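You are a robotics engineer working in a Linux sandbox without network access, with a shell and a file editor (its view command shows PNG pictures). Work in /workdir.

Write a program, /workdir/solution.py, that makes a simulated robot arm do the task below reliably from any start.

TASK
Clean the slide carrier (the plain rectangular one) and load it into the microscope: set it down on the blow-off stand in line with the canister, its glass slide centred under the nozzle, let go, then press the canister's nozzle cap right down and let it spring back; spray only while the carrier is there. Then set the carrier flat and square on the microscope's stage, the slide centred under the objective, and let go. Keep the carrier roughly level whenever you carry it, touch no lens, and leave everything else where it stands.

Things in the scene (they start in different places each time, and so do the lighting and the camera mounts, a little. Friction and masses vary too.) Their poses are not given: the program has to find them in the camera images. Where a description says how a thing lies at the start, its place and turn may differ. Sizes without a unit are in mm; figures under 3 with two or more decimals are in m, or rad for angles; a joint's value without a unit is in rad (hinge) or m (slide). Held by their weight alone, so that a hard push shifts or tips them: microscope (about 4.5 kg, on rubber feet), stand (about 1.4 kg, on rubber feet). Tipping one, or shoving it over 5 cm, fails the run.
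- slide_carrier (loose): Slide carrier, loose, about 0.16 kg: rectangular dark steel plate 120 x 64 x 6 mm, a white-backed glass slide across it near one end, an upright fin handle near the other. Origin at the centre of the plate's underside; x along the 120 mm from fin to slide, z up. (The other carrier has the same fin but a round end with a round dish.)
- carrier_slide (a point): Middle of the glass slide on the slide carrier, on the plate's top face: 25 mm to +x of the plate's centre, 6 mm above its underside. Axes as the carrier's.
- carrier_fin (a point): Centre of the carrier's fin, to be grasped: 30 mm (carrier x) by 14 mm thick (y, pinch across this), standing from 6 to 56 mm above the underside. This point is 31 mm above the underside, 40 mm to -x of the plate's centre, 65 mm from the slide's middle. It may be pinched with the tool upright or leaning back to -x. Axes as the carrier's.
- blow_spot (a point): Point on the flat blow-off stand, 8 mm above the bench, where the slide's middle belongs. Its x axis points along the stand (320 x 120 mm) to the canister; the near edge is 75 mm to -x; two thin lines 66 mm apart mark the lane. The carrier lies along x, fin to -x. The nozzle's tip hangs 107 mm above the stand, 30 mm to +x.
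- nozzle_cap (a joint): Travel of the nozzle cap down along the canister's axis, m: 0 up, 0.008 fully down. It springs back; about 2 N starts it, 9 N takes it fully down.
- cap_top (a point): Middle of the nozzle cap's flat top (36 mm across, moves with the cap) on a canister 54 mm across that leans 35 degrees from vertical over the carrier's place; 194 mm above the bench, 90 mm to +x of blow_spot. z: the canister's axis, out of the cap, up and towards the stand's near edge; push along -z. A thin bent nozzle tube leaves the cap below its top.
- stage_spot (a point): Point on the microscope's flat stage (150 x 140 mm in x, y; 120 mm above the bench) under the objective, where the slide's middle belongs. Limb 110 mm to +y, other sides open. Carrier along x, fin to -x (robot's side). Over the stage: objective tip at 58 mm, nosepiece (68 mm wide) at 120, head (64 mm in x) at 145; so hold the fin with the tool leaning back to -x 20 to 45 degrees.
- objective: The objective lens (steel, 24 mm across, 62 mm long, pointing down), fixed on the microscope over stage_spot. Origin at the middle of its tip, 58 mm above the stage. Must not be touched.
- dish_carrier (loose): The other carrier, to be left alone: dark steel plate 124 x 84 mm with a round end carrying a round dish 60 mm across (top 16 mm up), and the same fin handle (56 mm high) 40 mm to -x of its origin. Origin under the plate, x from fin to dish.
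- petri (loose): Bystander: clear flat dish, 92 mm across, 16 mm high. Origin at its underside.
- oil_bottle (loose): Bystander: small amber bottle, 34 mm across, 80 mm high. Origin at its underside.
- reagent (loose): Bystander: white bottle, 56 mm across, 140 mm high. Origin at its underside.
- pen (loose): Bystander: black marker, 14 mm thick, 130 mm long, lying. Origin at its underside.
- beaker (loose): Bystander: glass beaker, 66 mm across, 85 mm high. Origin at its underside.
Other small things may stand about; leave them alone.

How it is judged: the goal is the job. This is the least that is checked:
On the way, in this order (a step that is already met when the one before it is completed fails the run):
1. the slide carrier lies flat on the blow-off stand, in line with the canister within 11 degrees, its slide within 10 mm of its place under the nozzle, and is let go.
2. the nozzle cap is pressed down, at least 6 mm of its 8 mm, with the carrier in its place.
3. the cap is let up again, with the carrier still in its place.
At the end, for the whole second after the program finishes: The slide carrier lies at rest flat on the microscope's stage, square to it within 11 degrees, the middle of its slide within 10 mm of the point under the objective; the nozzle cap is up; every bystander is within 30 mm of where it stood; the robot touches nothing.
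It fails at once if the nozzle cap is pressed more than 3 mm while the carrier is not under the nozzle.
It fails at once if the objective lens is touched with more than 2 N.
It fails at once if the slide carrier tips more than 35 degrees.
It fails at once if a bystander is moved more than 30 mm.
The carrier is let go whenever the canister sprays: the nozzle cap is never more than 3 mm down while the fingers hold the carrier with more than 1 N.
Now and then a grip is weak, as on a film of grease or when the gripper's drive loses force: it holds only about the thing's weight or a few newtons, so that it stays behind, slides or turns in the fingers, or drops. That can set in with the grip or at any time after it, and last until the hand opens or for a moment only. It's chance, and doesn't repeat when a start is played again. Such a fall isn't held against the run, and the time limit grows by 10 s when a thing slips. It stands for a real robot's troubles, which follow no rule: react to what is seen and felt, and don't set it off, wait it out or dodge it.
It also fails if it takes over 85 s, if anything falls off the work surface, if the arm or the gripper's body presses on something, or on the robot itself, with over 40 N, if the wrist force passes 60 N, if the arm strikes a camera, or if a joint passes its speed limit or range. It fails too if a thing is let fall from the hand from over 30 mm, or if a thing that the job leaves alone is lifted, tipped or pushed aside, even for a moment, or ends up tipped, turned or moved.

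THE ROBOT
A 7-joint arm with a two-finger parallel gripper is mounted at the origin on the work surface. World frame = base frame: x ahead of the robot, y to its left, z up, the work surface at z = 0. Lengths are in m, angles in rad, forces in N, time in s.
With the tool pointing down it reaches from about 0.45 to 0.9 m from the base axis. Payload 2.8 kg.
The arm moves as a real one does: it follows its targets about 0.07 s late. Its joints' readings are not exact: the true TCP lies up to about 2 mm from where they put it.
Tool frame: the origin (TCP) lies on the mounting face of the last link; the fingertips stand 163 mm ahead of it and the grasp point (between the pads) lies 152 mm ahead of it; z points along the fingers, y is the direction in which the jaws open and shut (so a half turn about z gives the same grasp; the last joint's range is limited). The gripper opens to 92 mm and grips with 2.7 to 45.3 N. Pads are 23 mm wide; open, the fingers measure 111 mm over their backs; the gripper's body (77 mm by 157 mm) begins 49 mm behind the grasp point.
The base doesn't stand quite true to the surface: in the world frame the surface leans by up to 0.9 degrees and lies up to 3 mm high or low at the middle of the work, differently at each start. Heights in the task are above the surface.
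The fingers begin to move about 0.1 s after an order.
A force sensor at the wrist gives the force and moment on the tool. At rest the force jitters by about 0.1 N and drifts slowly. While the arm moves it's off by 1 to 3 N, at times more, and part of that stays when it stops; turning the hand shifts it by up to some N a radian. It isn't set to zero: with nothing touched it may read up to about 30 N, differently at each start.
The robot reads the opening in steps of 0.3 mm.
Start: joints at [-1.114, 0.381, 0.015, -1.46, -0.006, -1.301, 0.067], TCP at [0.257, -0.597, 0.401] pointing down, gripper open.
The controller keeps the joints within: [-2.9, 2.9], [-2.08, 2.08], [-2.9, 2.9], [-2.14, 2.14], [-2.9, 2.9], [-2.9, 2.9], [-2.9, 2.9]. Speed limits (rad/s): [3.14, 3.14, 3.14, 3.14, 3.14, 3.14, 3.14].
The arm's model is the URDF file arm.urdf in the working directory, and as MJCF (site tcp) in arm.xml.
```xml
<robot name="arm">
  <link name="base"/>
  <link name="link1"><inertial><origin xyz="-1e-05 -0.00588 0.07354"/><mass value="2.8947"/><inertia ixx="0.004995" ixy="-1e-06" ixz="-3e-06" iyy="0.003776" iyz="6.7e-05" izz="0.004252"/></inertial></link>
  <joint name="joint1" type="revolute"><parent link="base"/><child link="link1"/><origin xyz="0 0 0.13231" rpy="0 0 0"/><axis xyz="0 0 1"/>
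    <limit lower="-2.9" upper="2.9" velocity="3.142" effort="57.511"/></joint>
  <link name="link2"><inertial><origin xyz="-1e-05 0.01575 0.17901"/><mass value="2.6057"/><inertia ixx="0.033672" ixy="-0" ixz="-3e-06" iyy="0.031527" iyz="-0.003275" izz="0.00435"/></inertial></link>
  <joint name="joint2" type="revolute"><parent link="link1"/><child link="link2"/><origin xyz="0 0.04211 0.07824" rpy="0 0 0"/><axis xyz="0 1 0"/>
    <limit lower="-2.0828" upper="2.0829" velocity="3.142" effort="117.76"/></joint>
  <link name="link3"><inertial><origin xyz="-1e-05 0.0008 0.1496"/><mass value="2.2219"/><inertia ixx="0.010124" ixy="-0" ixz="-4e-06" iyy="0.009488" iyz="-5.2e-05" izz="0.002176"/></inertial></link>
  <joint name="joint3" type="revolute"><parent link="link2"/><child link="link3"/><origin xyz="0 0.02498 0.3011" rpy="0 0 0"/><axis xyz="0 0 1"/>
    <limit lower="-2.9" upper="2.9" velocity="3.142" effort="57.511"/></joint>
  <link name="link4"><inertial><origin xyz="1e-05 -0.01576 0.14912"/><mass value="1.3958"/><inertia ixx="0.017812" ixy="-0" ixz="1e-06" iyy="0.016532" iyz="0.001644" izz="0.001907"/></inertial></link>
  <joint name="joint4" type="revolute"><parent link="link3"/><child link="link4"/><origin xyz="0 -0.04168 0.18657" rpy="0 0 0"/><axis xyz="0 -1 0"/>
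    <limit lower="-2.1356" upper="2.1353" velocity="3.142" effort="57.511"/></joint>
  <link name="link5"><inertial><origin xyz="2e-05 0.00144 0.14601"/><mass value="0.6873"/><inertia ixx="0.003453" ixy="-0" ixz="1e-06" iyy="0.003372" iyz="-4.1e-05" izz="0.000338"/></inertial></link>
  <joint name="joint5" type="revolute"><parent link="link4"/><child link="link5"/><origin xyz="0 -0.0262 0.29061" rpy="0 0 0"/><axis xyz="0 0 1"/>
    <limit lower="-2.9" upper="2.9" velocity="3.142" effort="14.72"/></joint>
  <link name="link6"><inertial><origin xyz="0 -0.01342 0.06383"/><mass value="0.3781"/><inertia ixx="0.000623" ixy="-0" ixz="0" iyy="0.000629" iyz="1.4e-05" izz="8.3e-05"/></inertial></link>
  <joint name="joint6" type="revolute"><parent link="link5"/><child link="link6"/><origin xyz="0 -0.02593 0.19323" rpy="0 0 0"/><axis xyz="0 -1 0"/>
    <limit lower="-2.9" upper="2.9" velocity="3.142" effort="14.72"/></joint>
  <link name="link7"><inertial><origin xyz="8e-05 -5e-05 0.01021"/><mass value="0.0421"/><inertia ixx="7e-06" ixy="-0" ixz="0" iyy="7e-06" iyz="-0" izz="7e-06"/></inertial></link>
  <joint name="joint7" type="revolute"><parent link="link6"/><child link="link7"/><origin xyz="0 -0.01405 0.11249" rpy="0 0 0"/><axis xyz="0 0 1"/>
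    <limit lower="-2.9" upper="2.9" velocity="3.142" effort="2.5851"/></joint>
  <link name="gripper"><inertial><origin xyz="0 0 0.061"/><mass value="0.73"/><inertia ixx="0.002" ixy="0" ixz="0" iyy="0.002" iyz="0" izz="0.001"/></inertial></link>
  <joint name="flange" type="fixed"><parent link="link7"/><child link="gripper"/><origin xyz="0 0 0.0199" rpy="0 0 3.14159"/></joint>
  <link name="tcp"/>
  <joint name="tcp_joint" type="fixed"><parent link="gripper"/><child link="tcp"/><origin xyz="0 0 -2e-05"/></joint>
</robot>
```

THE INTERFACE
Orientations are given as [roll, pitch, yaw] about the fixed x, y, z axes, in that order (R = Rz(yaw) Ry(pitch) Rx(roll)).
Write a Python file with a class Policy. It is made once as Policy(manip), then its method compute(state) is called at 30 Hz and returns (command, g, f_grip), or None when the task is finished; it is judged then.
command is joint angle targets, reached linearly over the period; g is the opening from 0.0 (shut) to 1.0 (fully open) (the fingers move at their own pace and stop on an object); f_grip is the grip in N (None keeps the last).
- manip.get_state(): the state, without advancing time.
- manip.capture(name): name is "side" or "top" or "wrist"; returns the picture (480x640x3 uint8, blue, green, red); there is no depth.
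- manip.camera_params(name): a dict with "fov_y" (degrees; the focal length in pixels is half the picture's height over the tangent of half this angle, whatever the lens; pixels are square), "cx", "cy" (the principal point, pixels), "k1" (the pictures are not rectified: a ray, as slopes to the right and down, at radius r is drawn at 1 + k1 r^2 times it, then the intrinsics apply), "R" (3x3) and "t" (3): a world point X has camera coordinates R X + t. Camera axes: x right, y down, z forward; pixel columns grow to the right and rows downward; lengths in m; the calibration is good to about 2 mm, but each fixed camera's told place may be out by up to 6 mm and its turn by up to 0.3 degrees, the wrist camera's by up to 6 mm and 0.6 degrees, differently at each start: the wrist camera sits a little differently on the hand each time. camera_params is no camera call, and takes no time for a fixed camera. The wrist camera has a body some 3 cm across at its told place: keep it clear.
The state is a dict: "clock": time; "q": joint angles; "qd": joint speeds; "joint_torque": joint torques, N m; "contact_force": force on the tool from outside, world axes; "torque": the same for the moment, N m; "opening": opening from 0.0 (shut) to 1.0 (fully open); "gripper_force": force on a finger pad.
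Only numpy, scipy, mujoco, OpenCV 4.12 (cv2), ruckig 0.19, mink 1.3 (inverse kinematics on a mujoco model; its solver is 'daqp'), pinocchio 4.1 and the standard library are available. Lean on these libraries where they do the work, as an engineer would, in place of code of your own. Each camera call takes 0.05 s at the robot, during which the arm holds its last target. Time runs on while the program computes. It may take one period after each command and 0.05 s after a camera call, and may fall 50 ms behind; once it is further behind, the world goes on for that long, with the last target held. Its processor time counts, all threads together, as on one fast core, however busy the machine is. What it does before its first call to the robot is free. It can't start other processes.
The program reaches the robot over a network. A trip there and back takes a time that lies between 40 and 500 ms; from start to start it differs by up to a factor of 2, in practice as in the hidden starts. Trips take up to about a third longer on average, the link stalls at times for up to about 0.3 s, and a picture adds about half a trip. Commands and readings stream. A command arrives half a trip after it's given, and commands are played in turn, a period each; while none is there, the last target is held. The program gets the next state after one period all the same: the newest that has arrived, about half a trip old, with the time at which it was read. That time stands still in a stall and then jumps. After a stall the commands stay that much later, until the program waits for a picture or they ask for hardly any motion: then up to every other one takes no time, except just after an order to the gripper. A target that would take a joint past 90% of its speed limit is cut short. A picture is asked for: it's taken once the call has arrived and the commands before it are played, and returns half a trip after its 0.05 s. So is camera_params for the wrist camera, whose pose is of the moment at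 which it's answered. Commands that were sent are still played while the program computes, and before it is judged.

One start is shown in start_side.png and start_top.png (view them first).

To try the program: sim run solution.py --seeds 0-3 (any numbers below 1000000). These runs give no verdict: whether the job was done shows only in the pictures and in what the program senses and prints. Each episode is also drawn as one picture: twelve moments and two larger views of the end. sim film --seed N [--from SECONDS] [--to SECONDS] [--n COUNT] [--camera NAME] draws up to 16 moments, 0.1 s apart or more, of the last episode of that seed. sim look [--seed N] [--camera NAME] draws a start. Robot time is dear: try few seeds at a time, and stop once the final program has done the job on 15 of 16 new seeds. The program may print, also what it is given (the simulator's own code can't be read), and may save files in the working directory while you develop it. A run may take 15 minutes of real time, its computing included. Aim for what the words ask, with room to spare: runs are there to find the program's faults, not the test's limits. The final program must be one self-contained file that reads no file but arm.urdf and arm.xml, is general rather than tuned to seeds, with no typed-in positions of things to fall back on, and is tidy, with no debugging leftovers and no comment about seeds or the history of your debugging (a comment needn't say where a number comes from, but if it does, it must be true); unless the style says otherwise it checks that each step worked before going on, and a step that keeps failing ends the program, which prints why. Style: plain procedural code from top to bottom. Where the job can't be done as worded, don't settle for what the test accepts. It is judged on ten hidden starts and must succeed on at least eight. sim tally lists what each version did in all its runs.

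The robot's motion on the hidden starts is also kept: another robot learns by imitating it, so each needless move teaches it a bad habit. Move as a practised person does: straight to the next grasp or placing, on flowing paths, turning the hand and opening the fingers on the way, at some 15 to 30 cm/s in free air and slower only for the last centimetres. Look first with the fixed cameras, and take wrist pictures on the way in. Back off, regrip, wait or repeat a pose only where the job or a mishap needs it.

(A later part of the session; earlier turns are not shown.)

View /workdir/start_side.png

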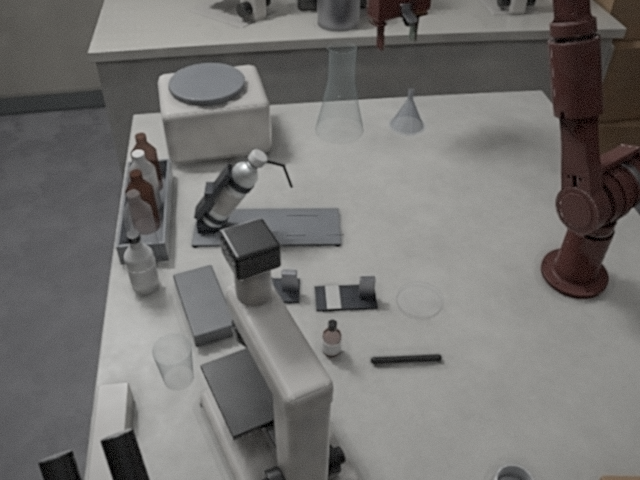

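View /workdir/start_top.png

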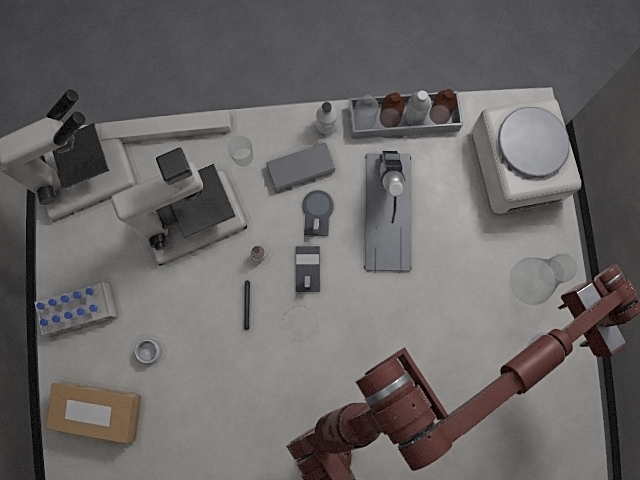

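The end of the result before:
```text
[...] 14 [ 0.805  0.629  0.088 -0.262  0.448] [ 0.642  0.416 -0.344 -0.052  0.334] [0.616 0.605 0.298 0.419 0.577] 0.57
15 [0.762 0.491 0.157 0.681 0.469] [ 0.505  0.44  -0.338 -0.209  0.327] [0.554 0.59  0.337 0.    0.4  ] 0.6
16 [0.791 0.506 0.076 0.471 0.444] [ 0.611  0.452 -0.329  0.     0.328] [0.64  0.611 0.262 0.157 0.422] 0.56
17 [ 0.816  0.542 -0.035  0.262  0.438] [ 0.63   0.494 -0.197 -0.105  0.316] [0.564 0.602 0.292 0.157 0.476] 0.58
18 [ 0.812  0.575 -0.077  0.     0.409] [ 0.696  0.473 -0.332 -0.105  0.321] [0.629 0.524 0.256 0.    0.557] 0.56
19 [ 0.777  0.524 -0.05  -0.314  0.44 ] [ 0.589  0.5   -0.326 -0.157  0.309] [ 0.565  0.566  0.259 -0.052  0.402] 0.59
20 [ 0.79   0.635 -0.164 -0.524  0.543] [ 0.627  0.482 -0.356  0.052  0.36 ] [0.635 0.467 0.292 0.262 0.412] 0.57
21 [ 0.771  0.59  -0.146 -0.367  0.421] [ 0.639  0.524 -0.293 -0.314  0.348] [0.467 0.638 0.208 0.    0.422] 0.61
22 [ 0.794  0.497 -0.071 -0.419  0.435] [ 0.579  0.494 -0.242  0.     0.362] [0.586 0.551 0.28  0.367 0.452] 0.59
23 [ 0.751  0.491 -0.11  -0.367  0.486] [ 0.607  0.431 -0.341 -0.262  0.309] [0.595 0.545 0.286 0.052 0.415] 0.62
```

```bash
cd /workdir; cat > dev/reach.py <<'E'
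from u import *
from scipy.optimize import minimize
from scipy.spatial.transform import Rotation as Ro
A=np.load('data/coarse.npy')
lim=np.array([2.85,2.03,2.85,2.10,2.85,2.85,2.85])
def tool(p,yaw,lean):
    R=Ro.from_euler('z',yaw).as_matrix()@Ro.from_euler('y',-lean).as_matrix()@np.diag([1,-1,-1.])
    return p-.152*R[:,2],R
def maxlean(p,yaw,q0):
    def con(x):
        P,R=fk(x[:7]);Pt,Rt=tool(p,yaw,x[7]);return np.r_[P-Pt,Ro.from_matrix(R@Rt.T).as_rotvec()*.3]
    r=minimize(lambda x:-x[7],np.r_[q0,0],constraints={'type':'eq','fun':con},bounds=[(-l,l) for l in lim]+[(-1,.9)],method='SLSQP',options={'maxiter':200})
    return r.x,np.abs(con(r.x)).max()
for i,a in enumerate(A):
    o=[]
    for k,(dx,z) in enumerate([(-.036,.042),(-.061,.05),(-.061,.162)]):
        x,y,yaw=a[k][1:4];p=np.array([x+dx*np.cos(yaw),y+dx*np.sin(yaw),z]);az=np.arctan2(p[1],p[0])
        s,e=maxlean(p,yaw,[az+1,.2,-1,-2,0,-1,0]);o.append(f'r={np.hypot(*p[:2]):.3f} lean={np.degrees(s[7]):5.1f} {e:.0e}')
        if k==1: qs=s[:7]
    print(i,*o,np.round(qs,2),sep=' | ')
E
python dev/reach.py
```

```text
0 | r=0.621 lean= 41.5 2e-09 | r=0.534 lean= 50.9 2e-08 | r=0.544 lean= 48.3 5e-10 | [-0.19  1.15 -1.26 -2.1   2.06 -1.64 -2.27]
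1 | r=0.555 lean= 38.0 4e-09 | r=0.440 lean= 13.4 4e-08 | r=0.486 lean= 29.6 1e-09 | [ 0.47  1.24 -1.53 -2.1   1.54 -1.34 -1.49]
2 | r=0.570 lean= 39.8 2e-08 | r=0.509 lean= 28.1 1e-07 | r=0.442 lean= 23.4 9e-08 | [ 0.28  1.09 -1.4  -2.1   1.75 -1.16 -1.6 ]
3 | r=0.651 lean= 40.2 1e-07 | r=0.410 lean=  6.4 7e-08 | r=0.548 lean= 42.1 1e-10 | [ 0.59  1.33 -1.57 -2.1   1.46 -1.41 -1.25]
4 | r=0.482 lean= 20.3 1e-07 | r=0.484 lean= 24.1 4e-08 | r=0.606 lean= 51.6 6e-08 | [ 0.22  1.13 -1.44 -2.1   1.68 -1.26 -1.67]
5 | r=0.554 lean= 47.6 6e-08 | r=0.438 lean= 11.9 1e-07 | r=0.624 lean= 51.6 5e-09 | [ 0.72  1.28 -1.55 -2.1   1.52 -1.3  -1.08]
6 | r=0.632 lean= 51.6 8e-09 | r=0.485 lean= 22.6 2e-07 | r=0.533 lean= 42.2 4e-10 | [ 0.47  1.14 -1.45 -2.1   1.66 -1.2  -1.48]
7 | r=0.495 lean= 23.9 1e-07 | r=0.447 lean= 14.9 7e-09 | r=0.530 lean= 42.1 2e-09 | [ 0.64  1.22 -1.52 -2.1   1.56 -1.32 -1.48]
8 | r=0.640 lean= 47.5 3e-09 | r=0.486 lean= 22.8 2e-07 | r=0.605 lean= 50.2 2e-08 | [ 0.48  1.14 -1.45 -2.1   1.66 -1.19 -1.47]
9 | r=0.676 lean= 51.6 2e-08 | r=0.467 lean= 20.6 2e-07 | r=0.476 lean= 27.7 6e-10 | [ 0.47  1.16 -1.47 -2.1   1.63 -1.3  -1.66]
10 | r=0.488 lean= 24.3 6e-09 | r=0.498 lean= 28.0 3e-08 | r=0.517 lean= 44.3 9e-12 | [ 0.42  1.1  -1.41 -2.1   1.74 -1.25 -1.75]
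11 | r=0.504 lean= 25.7 8e-11 | r=0.425 lean=  9.8 2e-07 | r=0.467 lean= 34.9 3e-09 | [ 0.4   1.28 -1.55 -2.1   1.5  -1.38 -1.4 ]
12 | r=0.503 lean= 25.5 8e-11 | r=0.435 lean= 11.4 9e-08 | r=0.513 lean= 40.2 2e-09 | [ 0.71  1.29 -1.55 -2.1   1.51 -1.31 -1.09]
13 | r=0.619 lean= 50.7 2e-09 | r=0.444 lean= 13.3 4e-08 | r=0.520 lean= 44.4 4e-09 | [ 0.56  1.26 -1.53 -2.1   1.53 -1.29 -1.19]
14 | r=0.602 lean= 48.9 2e-08 | r=0.492 lean= 33.2 1e-08 | r=0.613 lean= 51.6 1e-08 | [ 0.01  1.11 -1.38 -2.1   1.79 -1.44 -2.07]
15 | r=0.482 lean= 22.5 2e-11 | r=0.500 lean= 28.9 2e-08 | r=0.627 lean= 51.6 1e-08 | [ 0.18  1.09 -1.4  -2.1   1.75 -1.26 -1.79]
16 | r=0.478 lean= 21.0 2e-09 | r=0.511 lean= 39.0 5e-10 | r=0.606 lean= 51.6 2e-08 | [ 0.02  1.11 -1.34 -2.1   1.88 -1.48 -2.12]
17 | r=0.509 lean= 27.9 2e-07 | r=0.473 lean= 20.2 2e-08 | r=0.611 lean= 51.6 7e-11 | [ 0.58  1.17 -1.47 -2.1   1.63 -1.23 -1.46]
18 | r=0.544 lean= 33.4 3e-11 | r=0.525 lean= 37.3 3e-10 | r=0.529 lean= 44.7 3e-07 | [ 0.12  1.08 -1.34 -2.1   1.89 -1.34 -1.97]
19 | r=0.491 lean= 22.9 8e-08 | r=0.542 lean= 38.5 3e-08 | r=0.569 lean= 51.6 7e-10 | [ 0.19  1.08 -1.33 -2.1   1.94 -1.26 -1.89]
20 | r=0.621 lean= 45.8 8e-08 | r=0.553 lean= 51.6 5e-10 | r=0.493 lean= 32.7 6e-10 | [-0.64  0.54 -0.5  -2.1   1.64 -1.   -2.4 ]
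21 | r=0.572 lean= 39.4 1e-09 | r=0.541 lean= 33.6 1e-07 | r=0.613 lean= 51.6 3e-10 | [ 0.42  1.07 -1.36 -2.1   1.86 -1.05 -1.54]
22 | r=0.468 lean= 18.3 5e-09 | r=0.496 lean= 28.1 4e-08 | r=0.557 lean= 43.7 9e-10 | [ 0.38  1.1  -1.41 -2.1   1.74 -1.27 -1.79]
23 | r=0.468 lean= 17.7 9e-09 | r=0.494 lean= 26.6 9e-09 | r=0.561 lean= 51.6 2e-07 | [ 0.2   1.11 -1.42 -2.1   1.72 -1.24 -1.71]
```

```bash
cd /workdir; cat > dev/reach2.py <<'E'
from u import *
from scipy.optimize import minimize
from scipy.spatial.transform import Rotation as Ro
A=np.load('data/coarse.npy')
lim=np.array([2.85,2.03,2.85,2.11,2.85,2.85,2.85])
def tool(p,yaw,lean):
    R=Ro.from_euler('z',yaw).as_matrix()@Ro.from_euler('y',-lean).as_matrix()@np.diag([-1,1,-1.])
    return p-.152*R[:,2],R
def maxlean(p,yaw,q0,q3,top):
    def con(x):
        P,R=fk(x[:7]);Pt,Rt=tool(p,yaw,x[7]);return np.r_[P-Pt,Ro.from_matrix(R@Rt.T).as_rotvec()*.3,x[2]-q3]
    r=minimize(lambda x:-x[7],np.r_[q0,0],constraints={'type':'eq','fun':con},bounds=[(-l,l) for l in lim]+[(-1,top)],method='SLSQP',options={'maxiter':200})
    return r.x,np.abs(con(r.x)).max()
for q3 in (-.9,-1.15,-1.3):
  print('q3',q3)
  for i,a in enumerate(A):
    if i not in (0,1,2,3,4,5,6,9,11,14,15,20,22):continue
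    o=[]
    for k,(kk,dx,z,top) in enumerate([(0,-.036,.042,.2),(1,-.061,.05,.44),(1,.095,.204,.61),(2,-.061,.162,.44)]):
        x,y,yaw=a[kk][1:4];p=np.array([x+dx*np.cos(yaw),y+dx*np.sin(yaw),z]);az=np.arctan2(p[1],p[0])
        s,e=maxlean(p,yaw,[az+.8,.5,q3,-2,.6,-1,2],q3,top);fk(s[:7])
        o.append(f'{np.degrees(s[7]):5.1f}{"!" if e>1e-4 else " "} q7={s[6]:5.2f} el={np.round(Dd.xpos[4],2)}')
    print(i,*o,sep=' | ')
E
python dev/reach2.py
```

```text
q3 -0.9
0 |  11.5  q7= 2.80 el=[0.22 0.25 0.57] |  25.2  q7= 1.38 el=[ 0.26 -0.    0.63] |  35.0  q7= 1.76 el=[0.21 0.03 0.65] | -57.3! q7= 2.85 el=[0.3  0.32 0.43]
1 |  11.5  q7= 2.19 el=[0.23 0.18 0.61] |   9.0  q7= 2.27 el=[0.16 0.1  0.66] |  35.0  q7= 2.26 el=[0.08 0.07 0.69] | -10.5  q7= 2.85 el=[0.04 0.22 0.64]
2 |  11.5  q7= 2.84 el=[0.22 0.2  0.6 ] |  25.2  q7= 1.81 el=[0.2  0.06 0.65] |  35.0  q7= 2.19 el=[0.18 0.06 0.66] | -57.3! q7= 2.85 el=[0.23 0.32 0.5 ]
3 |  11.5  q7= 2.42 el=[0.28 0.2  0.56] |   1.5  q7= 2.62 el=[0.15 0.12 0.66] |  35.0  q7= 2.74 el=[0.02 0.06 0.7 ] | -47.7  q7= 2.85 el=[0.22 0.35 0.48]
4 |  11.5  q7= 2.72 el=[0.07 0.22 0.64] |  21.5  q7= 1.81 el=[0.19 0.05 0.66] |  35.0  q7= 2.08 el=[0.15 0.06 0.67] | -57.3! q7= 2.85 el=[0.33 0.3  0.42]
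5 |  11.5! q7= 2.85 el=[0.1  0.25 0.62] |   7.4  q7= 2.73 el=[0.14 0.13 0.66] |  35.0! q7= 2.85 el=[0.05 0.08 0.69] |  25.2! q7= 2.85 el=[-0.    0.15  0.68]
6 |  11.5  q7= 2.09 el=[0.28 0.19 0.57] |  19.8  q7= 2.07 el=[0.17 0.09 0.66] |  35.0  q7= 2.27 el=[0.14 0.09 0.67] | -57.3! q7= 2.85 el=[0.25 0.36 0.43]
9 |  11.5! q7= 2.85 el=[0.28 0.24 0.54] |  17.4  q7= 1.92 el=[0.17 0.1  0.66] |  35.0  q7= 2.08 el=[0.11 0.09 0.68] | -26.8  q7= 2.85 el=[0.1  0.28 0.6 ]
11 |  11.5  q7= 2.32 el=[0.14 0.21 0.63] |   5.1  q7= 2.43 el=[0.17 0.08 0.66] |  35.0  q7= 2.42 el=[0.06 0.06 0.69] | -57.3! q7= 2.85 el=[0.19 0.34 0.51]
14 |  11.5! q7= 2.85 el=[0.19 0.27 0.57] |  25.2  q7= 1.38 el=[0.22 0.01 0.65] |  35.0  q7= 1.80 el=[0.16 0.05 0.67] |  25.2  q7= 2.83 el=[0.01 0.2  0.66]
15 |  11.5  q7= 2.12 el=[0.07 0.22 0.64] |  25.2  q7= 1.61 el=[0.21 0.04 0.65] |  35.0  q7= 2.01 el=[0.17 0.06 0.67] | -57.3! q7= 2.85 el=[0.33 0.29 0.43]
20 |  11.5! q7= 2.85 el=[0.28 0.19 0.57] |  25.2  q7= 1.37 el=[0.27 0.01 0.62] |  35.0  q7= 1.74 el=[0.23 0.04 0.64] | -57.3! q7= 2.85 el=[0.19 0.37 0.46]
22 | -44.6  q7= 2.85 el=[0.37 0.2  0.47] |  25.2  q7= 1.60 el=[0.19 0.08 0.65] |  35.0  q7= 2.00 el=[0.15 0.09 0.67] | -38.9  q7= 2.85 el=[0.19 0.34 0.51]
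q3 -1.15
0 |  11.5  q7= 2.63 el=[0.23 0.32 0.5 ] |  25.2  q7= 1.29 el=[0.34 0.03 0.56] |  35.0  q7= 1.67 el=[0.28 0.07 0.61] | -57.3! q7= 2.85 el=[0.28 0.37 0.37]
1 |  11.5  q7= 2.01 el=[0.27 0.25 0.54] |  12.5  q7= 1.96 el=[0.22 0.16 0.62] |  35.0  q7= 2.08 el=[0.12 0.13 0.67] |  15.6  q7= 2.85 el=[-0.05  0.14  0.68]
2 |  11.5  q7= 2.64 el=[0.25 0.28 0.53] |  25.2  q7= 1.67 el=[0.28 0.12 0.6 ] |  35.0  q7= 2.04 el=[0.24 0.11 0.63] | -43.5  q7= 2.85 el=[0.17 0.36 0.5 ]
3 |  11.5  q7= 2.28 el=[0.31 0.27 0.49] |   4.8  q7= 2.34 el=[0.19 0.19 0.62] |  35.0  q7= 2.47 el=[0.06 0.11 0.69] |   6.9  q7= 2.85 el=[0.   0.28 0.62]
4 |  11.5  q7= 2.46 el=[0.07 0.31 0.58] |  24.2  q7= 1.56 el=[0.27 0.1  0.61] |  35.0  q7= 1.94 el=[0.21 0.1  0.64] | -57.3! q7= 2.85 el=[0.27 0.39 0.34]
5 |  11.5! q7= 2.85 el=[0.11 0.37 0.52] |  10.7  q7= 2.43 el=[0.17 0.21 0.62] |  35.0  q7= 2.58 el=[0.09 0.15 0.67] | -57.3! q7= 2.85 el=[0.26 0.4  0.32]
6 |  11.5  q7= 1.96 el=[0.31 0.26 0.5 ] |  22.6  q7= 1.79 el=[0.23 0.16 0.61] |  35.0  q7= 2.10 el=[0.19 0.14 0.64] | -52.9  q7= 2.85 el=[0.21 0.4  0.41]
9 |  11.5! q7= 2.85 el=[0.31 0.33 0.4 ] |  20.4  q7= 1.64 el=[0.23 0.16 0.62] |  35.0  q7= 1.93 el=[0.16 0.14 0.65] |   3.0  q7= 2.85 el=[-0.02  0.22  0.65]
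11 |  11.5  q7= 2.10 el=[0.15 0.3  0.57] |   8.5  q7= 2.13 el=[0.23 0.15 0.62] |  35.0  q7= 2.21 el=[0.11 0.11 0.68] | -57.3! q7= 2.85 el=[0.18 0.41 0.41]
14 |  11.5! q7= 2.85 el=[0.17 0.36 0.5 ] |  25.2  q7= 1.27 el=[0.31 0.05 0.59] |  35.0  q7= 1.69 el=[0.23 0.09 0.64] |  25.2  q7= 2.59 el=[-0.    0.27  0.62]
15 |  11.5  q7= 1.91 el=[0.07 0.31 0.58] |  25.2  q7= 1.49 el=[0.29 0.09 0.6 ] |  35.0  q7= 1.88 el=[0.23 0.1  0.63] | -57.3! q7= 2.85 el=[0.26 0.4  0.33]
20 |  11.5  q7= 2.76 el=[0.3  0.26 0.5 ] |  25.2  q7= 1.28 el=[0.35 0.05 0.55] |  35.0  q7= 1.65 el=[0.29 0.08 0.6 ] | -35.6  q7= 2.85 el=[0.1  0.39 0.5 ]
22 |  11.5  q7= 2.78 el=[0.15 0.28 0.59] |  25.2  q7= 1.48 el=[0.26 0.14 0.6 ] |  35.0  q7= 1.88 el=[0.2  0.14 0.64] |  25.2  q7= 2.84 el=[-0.05  0.21  0.65]
q3 -1.3
0 |  11.5  q7= 2.55 el=[0.24 0.36 0.44] |  25.2  q7= 1.25 el=[0.4  0.06 0.5 ] |  35.0  q7= 1.63 el=[0.32 0.09 0.57] |  25.2! q7= 2.85 el=[-0.04  0.37  0.53]
1 |  11.5  q7= 1.93 el=[0.29 0.29 0.47] |  13.8  q7= 1.79 el=[0.27 0.21 0.56] |  35.0  q7= 1.96 el=[0.17 0.17 0.64] |  25.2  q7= 2.76 el=[-0.08  0.12  0.68]
2 |  11.5  q7= 2.54 el=[0.27 0.32 0.46] |  25.2  q7= 1.62 el=[0.34 0.15 0.53] |  35.0  q7= 1.97 el=[0.28 0.14 0.59] | -26.1  q7= 2.85 el=[0.09 0.37 0.52]
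3 |  11.5  q7= 2.22 el=[0.32 0.3  0.43] |   6.3  q7= 2.14 el=[0.24 0.25 0.57] |  35.0  q7= 2.27 el=[0.1  0.17 0.66] |  25.2  q7= 2.72 el=[-0.07  0.26  0.62]
4 |  11.5  q7= 2.33 el=[0.07 0.38 0.52] |  24.9  q7= 1.48 el=[0.34 0.13 0.55] |  35.0  q7= 1.86 el=[0.26 0.13 0.61] |  25.2! q7= 2.85 el=[-0.09  0.42  0.46]
5 |  11.5! q7= 2.85 el=[0.09 0.42 0.46] |  12.0  q7= 2.25 el=[0.21 0.27 0.56] |  35.0  q7= 2.38 el=[0.13 0.2  0.64] |  25.2! q7= 2.85 el=[-0.09  0.34  0.56]
6 |  11.5  q7= 1.89 el=[0.33 0.29 0.44] |  23.3  q7= 1.69 el=[0.29 0.21 0.55] |  35.0  q7= 2.01 el=[0.23 0.18 0.6 ] | -26.6  q7= 2.85 el=[0.11 0.41 0.47]
9 |  11.5! q7= 2.85 el=[0.28 0.35 0.41] |  21.4  q7= 1.52 el=[0.28 0.21 0.55] |  35.0  q7= 1.84 el=[0.2  0.19 0.62] |  17.7  q7= 2.85 el=[-0.07  0.17  0.67]
11 |  11.5  q7= 2.00 el=[0.17 0.36 0.5 ] |   9.9  q7= 1.94 el=[0.28 0.19 0.57] |  35.0  q7= 2.06 el=[0.16 0.15 0.65] | -57.3! q7= 2.85 el=[0.18 0.44 0.34]
14 |  11.5  q7= 2.83 el=[0.17 0.4  0.45] |  25.2  q7= 1.22 el=[0.37 0.08 0.52] |  35.0  q7= 1.63 el=[0.28 0.11 0.6 ] |  25.2  q7= 2.46 el=[-0.01  0.33  0.57]
15 |  11.5  q7= 1.80 el=[0.07 0.38 0.52] |  25.2  q7= 1.44 el=[0.35 0.12 0.53] |  35.0  q7= 1.82 el=[0.28 0.13 0.59] |  25.2! q7= 2.85 el=[-0.09  0.42  0.45]
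20 |  11.5  q7= 2.68 el=[0.32 0.29 0.44] |  25.2  q7= 1.25 el=[0.4  0.08 0.48] |  35.0  q7= 1.61 el=[0.33 0.1  0.56] | -13.4  q7= 2.85 el=[0.   0.37 0.54]
22 |  11.5  q7= 2.62 el=[0.17 0.34 0.52] |  25.2  q7= 1.42 el=[0.32 0.19 0.54] |  35.0  q7= 1.81 el=[0.25 0.18 0.6 ] |  25.2  q7= 2.64 el=[-0.06  0.27  0.62]
```

```bash
cd /workdir; cat > dev/reach3.py <<'E'
from u import *
from scipy.spatial.transform import Rotation as Ro
A=np.load('data/coarse.npy')
def tool(p,yaw,lean):
    R=Ro.from_euler('z',yaw).as_matrix()@Ro.from_euler('y',-lean).as_matrix()@np.diag([-1,1,-1.])
    return p-.152*R[:,2],R
def ik(p,yaw,lean,q3):
    Pt,Rt=tool(p,yaw,lean);az=np.arctan2(p[1],p[0]);q=np.array([az-q3*.8,.5,q3,-1.8,-2.4,1,-.5]);J=np.zeros((6,7));f=[0,1,3,4,5,6]
    for _ in range(60):
        P,R=fk(q);mujoco.mj_comPos(M,Dd);mujoco.mj_jacSite(M,Dd,J[:3],J[3:],0)
        e=np.r_[Pt-P,Ro.from_matrix(Rt@R.T).as_rotvec()]
        dq=np.linalg.lstsq(J[:,f],e,rcond=1e-3)[0];q[f]+=dq/max(1,np.abs(dq).max()/.2)
    return q,np.linalg.norm(Pt-.1324*Rt[:,2]-[0,0,.2106]),np.abs(e).max()
if __name__=='__main__':
 for name,kk,dx,z,lean,qs in [('pick',0,-.037,.042,0,(-.3,-.5)),('stand0',1,-.062,.05,0,(-1,-1.25)),('stand21',1,-.062,.05,.367,(-1,-1.25)),('cap',1,.095,.204,.61,(-.8,-1.2)),('scope',2,-.062,.162,.367,(-.7,-1,-1.25))]:
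  print(name)
  for i,a in enumerate(A):
    x,y,yaw=a[kk][1:4];p=np.array([x+dx*np.cos(yaw),y+dx*np.sin(yaw),z]);o=[]
    for q3 in qs:
        q,d,e=ik(p,yaw,lean,q3);o.append(f'{np.round(q[[0,1,3,4,5,6]],2)}{"!" if e>1e-4 else ""}')
    print(i,round(d,3),*o)
E
python dev/reach3.py
```

```text
pick
0 0.63 [ 0.18  0.57 -1.71 -2.93  0.89 -0.05] [ 0.33  0.63 -1.7  -2.78  0.91 -0.16]
1 0.566 [-0.04  0.47 -1.87 -2.96  0.82 -0.54] [ 0.12  0.52 -1.86 -2.81  0.84 -0.65]
2 0.581 [ 0.01  0.49 -1.84 -2.95  0.84 -0.02] [ 0.17  0.55 -1.82 -2.8   0.85 -0.13]
3 0.66 [ 0.02  0.62 -1.63 -2.92  0.92 -0.36] [ 0.16  0.68 -1.62 -2.76  0.94 -0.48]
4 0.494 [ 0.4   0.35 -2.05 -3.    0.76 -0.15] [ 0.57  0.4  -2.03 -2.87  0.77 -0.24]
5 0.565 [ 0.44  0.47 -1.88 -2.96  0.82  0.36] [ 0.6   0.52 -1.86 -2.82  0.84  0.25]
6 0.642 [ 0.01  0.59 -1.68 -2.93  0.9  -0.64] [ 0.15  0.65 -1.67 -2.77  0.92 -0.75]
7 0.507 [ 0.35  0.37 -2.02 -2.99  0.77  0.06] [ 0.52  0.42 -2.   -2.86  0.78 -0.04]
8 0.649 [ 0.03  0.6  -1.66 -2.93  0.91  0.02] [ 0.18  0.66 -1.65 -2.77  0.93 -0.1 ]
9 0.685 [ 0.14  0.67 -1.56 -2.92  0.95  0.45] [ 0.27  0.72 -1.55 -2.75  0.97  0.33]
10 0.501 [ 0.25  0.36 -2.03 -2.99  0.77  0.23] [ 0.42  0.41 -2.02 -2.87  0.78  0.13]
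11 0.517 [ 0.21  0.39 -2.   -2.98  0.78 -0.44] [ 0.38  0.44 -1.98 -2.85  0.79 -0.54]
12 0.515 [ 0.26  0.38 -2.   -2.98  0.78 -0.45] [ 0.43  0.43 -1.98 -2.85  0.79 -0.55]
13 0.628 [ 0.36  0.57 -1.71 -2.93  0.89 -0.4 ] [ 0.5   0.63 -1.7  -2.78  0.91 -0.51]
14 0.612 [ 0.33  0.54 -1.76 -2.94  0.87  0.2 ] [ 0.48  0.6  -1.74 -2.79  0.89  0.09]
15 0.495 [ 0.47  0.35 -2.05 -2.99  0.76 -0.6 ] [ 0.64  0.4  -2.03 -2.87  0.77 -0.7 ]
16 0.491 [ 0.31  0.34 -2.06 -3.    0.76 -0.55] [ 0.48  0.39 -2.04 -2.88  0.77 -0.65]
17 0.521 [ 0.09  0.39 -1.99 -2.98  0.79 -0.56] [ 0.26  0.45 -1.97 -2.85  0.8  -0.66]
18 0.556 [ 0.04  0.45 -1.9  -2.96  0.82 -0.36] [ 0.2   0.5  -1.89 -2.82  0.83 -0.47]
19 0.504 [ 0.1   0.36 -2.03 -2.99  0.77  0.03] [ 0.28  0.41 -2.01 -2.86  0.78 -0.07]
20 0.631 [-0.07  0.57 -1.71 -2.93  0.89  0.07] [ 0.08  0.63 -1.7  -2.78  0.91 -0.05]
21 0.583 [-0.06  0.5  -1.83 -2.95  0.84 -0.09] [ 0.1   0.55 -1.82 -2.8   0.86 -0.2 ]
22 0.481 [ 0.06  0.33 -2.08 -3.    0.75  0.1 ] [ 0.24  0.37 -2.06 -2.89  0.76  0.  ]
23 0.481 [-0.02  0.33 -2.08 -3.    0.75 -0.04] [ 0.15  0.37 -2.06 -2.89  0.76 -0.14]
stand0
0 0.548 [-0.07  0.73 -1.89 -2.39  0.96 -1.38] [ 0.05  0.97 -1.89 -2.1   1.13 -1.57]
1 0.456 [ 0.25  0.53 -2.1  -2.53  0.83 -0.96] [ 0.41  0.78 -2.11 -2.21  0.98 -1.21]
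2 0.522 [ 0.08  0.68 -1.95 -2.42  0.92 -0.98] [ 0.21  0.92 -1.95 -2.12  1.09 -1.19]
3 0.427 [ 0.37  0.46 -2.16 -2.59  0.8  -0.72] [ 0.54  0.7  -2.17 -2.27  0.93 -0.98]
4 0.498 [ 0.04  0.63 -2.01 -2.45  0.89 -1.07] [ 0.18  0.88 -2.01 -2.15  1.06 -1.3 ]
5 0.454 [ 0.45  0.53 -2.11 -2.53  0.83 -0.61] [ 0.61  0.78 -2.11 -2.21  0.98 -0.85]
6 0.5 [ 0.24  0.63 -2.   -2.45  0.89 -0.93] [ 0.38  0.88 -2.01 -2.15  1.06 -1.15]
7 0.463 [ 0.43  0.55 -2.09 -2.51  0.84 -0.95] [ 0.58  0.8  -2.09 -2.2   1.   -1.19]
8 0.501 [ 0.25  0.63 -2.   -2.45  0.89 -0.92] [ 0.38  0.88 -2.01 -2.15  1.06 -1.14]
9 0.483 [ 0.29  0.59 -2.04 -2.48  0.87 -1.09] [ 0.44  0.84 -2.05 -2.17  1.03 -1.32]
10 0.513 [ 0.26  0.66 -1.97 -2.43  0.91 -1.11] [ 0.39  0.9  -1.98 -2.13  1.08 -1.33]
11 0.441 [ 0.18  0.5  -2.13 -2.56  0.81 -0.88] [ 0.34  0.74 -2.14 -2.24  0.96 -1.13]
12 0.451 [ 0.45  0.52 -2.11 -2.54  0.83 -0.61] [ 0.61  0.77 -2.12 -2.22  0.97 -0.85]
13 0.46 [ 0.3   0.54 -2.09 -2.52  0.84 -0.71] [ 0.46  0.79 -2.1  -2.2   0.99 -0.95]
14 0.507 [-0.02  0.65 -1.99 -2.44  0.9  -1.34] [ 0.12  0.89 -1.99 -2.14  1.07 -1.56]
15 0.515 [ 0.03  0.66 -1.97 -2.43  0.91 -1.13] [ 0.16  0.91 -1.97 -2.13  1.08 -1.35]
16 0.525 [ 0.03  0.68 -1.94 -2.42  0.93 -1.34] [ 0.16  0.93 -1.95 -2.12  1.1  -1.55]
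17 0.488 [ 0.35  0.61 -2.03 -2.47  0.88 -0.93] [ 0.49  0.85 -2.03 -2.16  1.04 -1.15]
18 0.539 [ 0.05  0.71 -1.91 -2.4   0.95 -1.21] [ 0.17  0.95 -1.92 -2.11  1.12 -1.41]
19 0.555 [ 0.08  0.74 -1.87 -2.38  0.97 -1.12] [ 0.2   0.98 -1.88 -2.09  1.14 -1.31]
20 0.566 [-0.02  0.76 -1.85 -2.37  0.98 -1.41] [ 0.1   1.   -1.85 -2.08  1.16 -1.6 ]
21 0.554 [ 0.17  0.74 -1.88 -2.38  0.97 -0.87] [ 0.29  0.98 -1.88 -2.09  1.14 -1.06]
22 0.51 [ 0.23  0.65 -1.98 -2.44  0.91 -1.14] [ 0.37  0.9  -1.98 -2.14  1.08 -1.36]
23 0.509 [ 0.03  0.65 -1.98 -2.44  0.9  -1.09] [ 0.16  0.9  -1.99 -2.14  1.07 -1.3 ]
stand21
0 0.475 [-0.13  0.66 -2.09 -1.88  0.88 -1.88] [ 0.    0.94 -2.08 -1.64  1.15 -1.98]
1 0.362 [ 0.26  0.38 -2.34 -1.97  0.54 -1.52] [ 0.45  0.67 -2.34 -1.69  0.79 -1.68]
2 0.426 [ 0.11  0.55 -2.2  -1.88  0.64 -1.49] [ 0.26  0.85 -2.2  -1.62  0.92 -1.61]
3 0.327 [ 0.43  0.26 -2.41 -2.16  0.38 -1.15] [ 0.65  0.52 -2.42 -1.77  0.57 -1.41]
4 0.407 [ 0.04  0.51 -2.24 -1.9   0.65 -1.62] [ 0.2   0.8  -2.24 -1.64  0.93 -1.74]
5 0.351 [ 0.56  0.34 -2.36 -2.15  0.37 -0.95] [ 0.76  0.62 -2.36 -1.74  0.59 -1.22]
6 0.402 [ 0.28  0.49 -2.26 -1.91  0.58 -1.44] [ 0.44  0.79 -2.25 -1.64  0.85 -1.58]
7 0.368 [ 0.44  0.4  -2.33 -1.96  0.54 -1.49] [ 0.63  0.69 -2.33 -1.68  0.79 -1.66]
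8 0.403 [ 0.29  0.5  -2.25 -1.91  0.58 -1.43] [ 0.45  0.79 -2.25 -1.64  0.85 -1.57]
9 0.393 [ 0.28  0.47 -2.28 -1.92  0.64 -1.65] [ 0.45  0.76 -2.27 -1.66  0.91 -1.78]
10 0.423 [ 0.26  0.55 -2.21 -1.88  0.69 -1.65] [ 0.41  0.84 -2.2  -1.64  0.97 -1.76]
11 0.344 [ 0.2   0.33 -2.38 -2.03  0.47 -1.4 ] [ 0.4   0.6  -2.38 -1.72  0.7  -1.6 ]
12 0.348 [ 0.55  0.33 -2.37 -2.16  0.36 -0.94] [ 0.76  0.61 -2.37 -1.75  0.58 -1.22]
13 0.358 [ 0.39  0.37 -2.35 -2.06  0.41 -1.13] [ 0.58  0.65 -2.35 -1.71  0.65 -1.36]
14 0.433 [-0.08  0.57 -2.19 -1.91  0.81 -1.89] [ 0.06  0.86 -2.18 -1.67  1.08 -2.  ]
15 0.426 [ 0.02  0.55 -2.2  -1.88  0.71 -1.67] [ 0.17  0.85 -2.2  -1.64  0.98 -1.78]
16 0.45 [-0.03  0.61 -2.15 -1.89  0.83 -1.87] [ 0.11  0.89 -2.14 -1.65  1.1  -1.97]
17 0.391 [ 0.39  0.47 -2.28 -1.93  0.56 -1.44] [ 0.56  0.76 -2.28 -1.65  0.83 -1.59]
18 0.454 [ 0.03  0.62 -2.14 -1.87  0.78 -1.73] [ 0.17  0.91 -2.13 -1.63  1.06 -1.83]
19 0.464 [ 0.09  0.64 -2.12 -1.85  0.75 -1.62] [ 0.22  0.93 -2.11 -1.61  1.03 -1.71]
20 0.495 [-0.07  0.7  -2.04 -1.87  0.92 -1.9 ] [ 0.05  0.98 -2.04 -1.64  1.19 -1.99]
21 0.453 [ 0.24  0.61 -2.14 -1.88  0.63 -1.32] [ 0.38  0.9  -2.14 -1.62  0.9  -1.44]
22 0.422 [ 0.22  0.55 -2.21 -1.89  0.71 -1.68] [ 0.37  0.84 -2.21 -1.64  0.98 -1.8 ]
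23 0.418 [ 0.03  0.53 -2.22 -1.89  0.67 -1.62] [ 0.18  0.83 -2.22 -1.64  0.95 -1.74]
cap
0 0.576 [-0.17  0.44 -1.85 -2.03  0.84 -1.54] [ 0.07  0.71 -1.84 -1.72  1.09 -1.67]
1 0.489 [ 0.15  0.2  -2.06 -2.28  0.52 -1.11] [ 0.47  0.43 -2.05 -1.94  0.68 -1.32]
2 0.551 [-0.02  0.37 -1.91 -2.15  0.59 -1.14] [ 0.24  0.64 -1.9  -1.78  0.82 -1.33]
3 0.462 [ 0.26  0.12 -2.1  -2.55  0.42 -0.72] [ 0.62  0.3  -2.1  -2.17  0.49 -0.99]
4 0.529 [-0.05  0.32 -1.97 -2.15  0.61 -1.25] [ 0.22  0.57 -1.95 -1.81  0.83 -1.43]
5 0.487 [ 0.34  0.2  -2.04 -2.62  0.4  -0.52] [ 0.67  0.41 -2.04 -2.13  0.5  -0.87]
6 0.529 [ 0.14  0.32 -1.96 -2.21  0.54 -1.08] [ 0.42  0.57 -1.95 -1.83  0.75 -1.29]
7 0.495 [ 0.33  0.22 -2.04 -2.27  0.52 -1.09] [ 0.64  0.45 -2.03 -1.92  0.69 -1.31]
8 0.53 [ 0.15  0.32 -1.96 -2.21  0.54 -1.07] [ 0.43  0.58 -1.95 -1.83  0.74 -1.28]
9 0.514 [ 0.19  0.28 -2.   -2.17  0.61 -1.26] [ 0.48  0.52 -1.99 -1.84  0.8  -1.45]
10 0.542 [ 0.17  0.35 -1.94 -2.11  0.65 -1.29] [ 0.43  0.62 -1.92 -1.78  0.87 -1.46]
11 0.475 [ 0.08  0.16 -2.08 -2.37  0.48 -0.98] [ 0.41  0.37 -2.07 -2.02  0.6  -1.21]
12 0.484 [ 0.34  0.19 -2.04 -2.63  0.4  -0.51] [ 0.67  0.4  -2.05 -2.15  0.49 -0.86]
13 0.492 [ 0.19  0.21 -2.04 -2.48  0.42 -0.71] [ 0.52  0.44 -2.03 -2.04  0.55 -1.02]
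14 0.537 [-0.11  0.34 -1.95 -2.08  0.77 -1.51] [ 0.15  0.6  -1.93 -1.78  1.   -1.65]
15 0.544 [-0.06  0.36 -1.93 -2.11  0.66 -1.31] [ 0.2   0.62 -1.92 -1.77  0.89 -1.48]
16 0.554 [-0.07  0.38 -1.91 -2.06  0.79 -1.51] [ 0.19  0.65 -1.89 -1.75  1.03 -1.64]
17 0.519 [ 0.25  0.29 -1.99 -2.23  0.53 -1.07] [ 0.54  0.54 -1.98 -1.86  0.72 -1.29]
18 0.567 [-0.05  0.41 -1.88 -2.06  0.73 -1.39] [ 0.2   0.69 -1.86 -1.73  0.97 -1.53]
19 0.582 [-0.02  0.45 -1.84 -2.06  0.69 -1.29] [ 0.22  0.72 -1.82 -1.72  0.95 -1.44]
20 0.593 [-0.11  0.48 -1.81 -2.01  0.88 -1.56] [ 0.11  0.75 -1.79 -1.7   1.13 -1.68]
21 0.58 [ 0.07  0.44 -1.84 -2.17  0.57 -1.  ] [ 0.31  0.72 -1.83 -1.77  0.8  -1.21]
22 0.54 [ 0.14  0.35 -1.94 -2.11  0.66 -1.32] [ 0.4   0.61 -1.93 -1.78  0.89 -1.49]
23 0.538 [-0.07  0.34 -1.94 -2.13  0.63 -1.26] [ 0.2   0.6  -1.93 -1.79  0.85 -1.44]
scope
0 0.505 [ 1.12  0.24 -1.96 -3.18  0.67  0.53] [ 1.36  0.36 -1.96 -2.93  0.66  0.35] [ 1.52  0.54 -1.97 -2.58  0.7   0.08]
1 0.44 [ 1.05  0.06 -2.13 -3.    0.6  -0.22] [ 1.34  0.14 -2.11 -2.87  0.6  -0.3 ] [ 1.56  0.27 -2.12 -2.62  0.62 -0.48]
2 0.412 [ 1.19 -0.02 -2.16 -3.43  0.69  0.68] [ 1.51  0.02 -2.13 -3.39  0.69  0.68] [ 1.76  0.09 -2.13 -3.3   0.67  0.63]
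3 0.497 [ 1.07  0.22 -2.   -2.95  0.61 -0.04] [ 1.32  0.34 -1.99 -2.71  0.63 -0.22] [ 1.49  0.52 -2.   -2.37  0.7  -0.47]
4 0.564 [ 1.15  0.38 -1.83 -3.05  0.7   0.46] [ 1.36  0.52 -1.83 -2.74  0.71  0.24] [ 1.49  0.72 -1.84 -2.38  0.79 -0.02]
5 0.575 [ 1.14  0.4  -1.81 -2.97  0.69  0.3 ] [ 1.35  0.55 -1.8  -2.65  0.71  0.07] [ 1.48  0.75 -1.82 -2.3   0.81 -0.17]
6 0.49 [ 1.2   0.2  -2.   -3.14  0.64  0.38] [ 1.45  0.31 -1.99 -2.92  0.64  0.21] [ 1.62  0.49 -2.01 -2.57  0.67 -0.06]
7 0.488 [ 1.13  0.2  -2.   -3.17  0.65  0.42] [ 1.38  0.31 -1.99 -2.94  0.64  0.26] [ 1.55  0.48 -2.01 -2.6   0.67 -0.01]
8 0.548 [ 1.07  0.34 -1.88 -2.82  0.64 -0.15] [ 1.3   0.48 -1.88 -2.52  0.69 -0.36] [ 1.44  0.69 -1.89 -2.19  0.81 -0.59]
9 0.432 [ 1.06  0.04 -2.14 -3.1   0.61 -0.03] [ 1.36  0.11 -2.12 -2.99  0.6  -0.09] [ 1.58  0.22 -2.13 -2.78  0.6  -0.25]
10 0.486 [ 1.28  0.19 -2.   -3.27  0.7   0.7 ] [ 1.54  0.3  -1.99 -3.07  0.68  0.55] [ 1.71  0.47 -2.   -2.74  0.69  0.3 ]
11 0.449 [ 1.42  0.09 -2.07 -3.43  0.76  0.97] [ 1.7   0.17 -2.06 -3.31  0.73  0.89] [ 1.9   0.31 -2.06 -3.08  0.71  0.71]
12 0.477 [ 1.24  0.17 -2.02 -3.25  0.67  0.59] [ 1.5   0.27 -2.01 -3.05  0.66  0.44] [ 1.68  0.43 -2.02 -2.74  0.67  0.2 ]
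13 0.487 [ 1.32  0.19 -2.   -3.26  0.69  0.68] [ 1.57  0.3  -1.99 -3.05  0.68  0.52] [ 1.74  0.48 -2.   -2.72  0.69  0.26]
14 0.555 [ 1.    0.36 -1.87 -2.73  0.65 -0.33] [ 1.22  0.5  -1.87 -2.44  0.71 -0.54] [ 1.36  0.71 -1.88 -2.12  0.84 -0.75]
15 0.585 [ 1.17  0.42 -1.78 -3.02  0.72  0.48] [ 1.37  0.57 -1.77 -2.71  0.74  0.25] [ 1.5   0.77 -1.79 -2.35  0.83  0.  ]
16 0.552 [ 1.01  0.35 -1.87 -2.9   0.65  0.06] [ 1.23  0.49 -1.87 -2.6   0.68 -0.16] [ 1.37  0.69 -1.88 -2.25  0.79 -0.4 ]
17 0.558 [ 1.07  0.37 -1.85 -2.92  0.66  0.14] [ 1.28  0.51 -1.85 -2.62  0.69 -0.09] [ 1.42  0.71 -1.86 -2.27  0.79 -0.34]
18 0.492 [ 1.19  0.21 -1.99 -3.22  0.67  0.57] [ 1.44  0.32 -1.98 -2.99  0.66  0.41] [ 1.61  0.49 -1.99 -2.65  0.69  0.14]
19 0.53 [ 1.13  0.3  -1.91 -3.13  0.68  0.53] [ 1.36  0.43 -1.9  -2.85  0.68  0.32] [ 1.51  0.62 -1.92 -2.5   0.74  0.05]
20 0.452 [ 1.28  0.1  -2.08 -3.23  0.64  0.4 ] [ 1.56  0.19 -2.07 -3.08  0.63  0.29] [ 1.76  0.33 -2.08 -2.8   0.63  0.08]
21 0.561 [ 0.93  0.37 -1.84 -2.93  0.66  0.17] [ 1.15  0.52 -1.84 -2.62  0.69 -0.06] [ 1.28  0.72 -1.85 -2.27  0.8  -0.3 ]
22 0.504 [ 1.07  0.24 -1.98 -2.9   0.62 -0.12] [ 1.32  0.36 -1.98 -2.65  0.64 -0.31] [ 1.48  0.55 -1.99 -2.31  0.73 -0.56]
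23 0.519 [ 1.18  0.27 -1.93 -3.12  0.67  0.46] [ 1.42  0.4  -1.93 -2.86  0.67  0.26] [ 1.57  0.59 -1.94 -2.5   0.72 -0.01]
```

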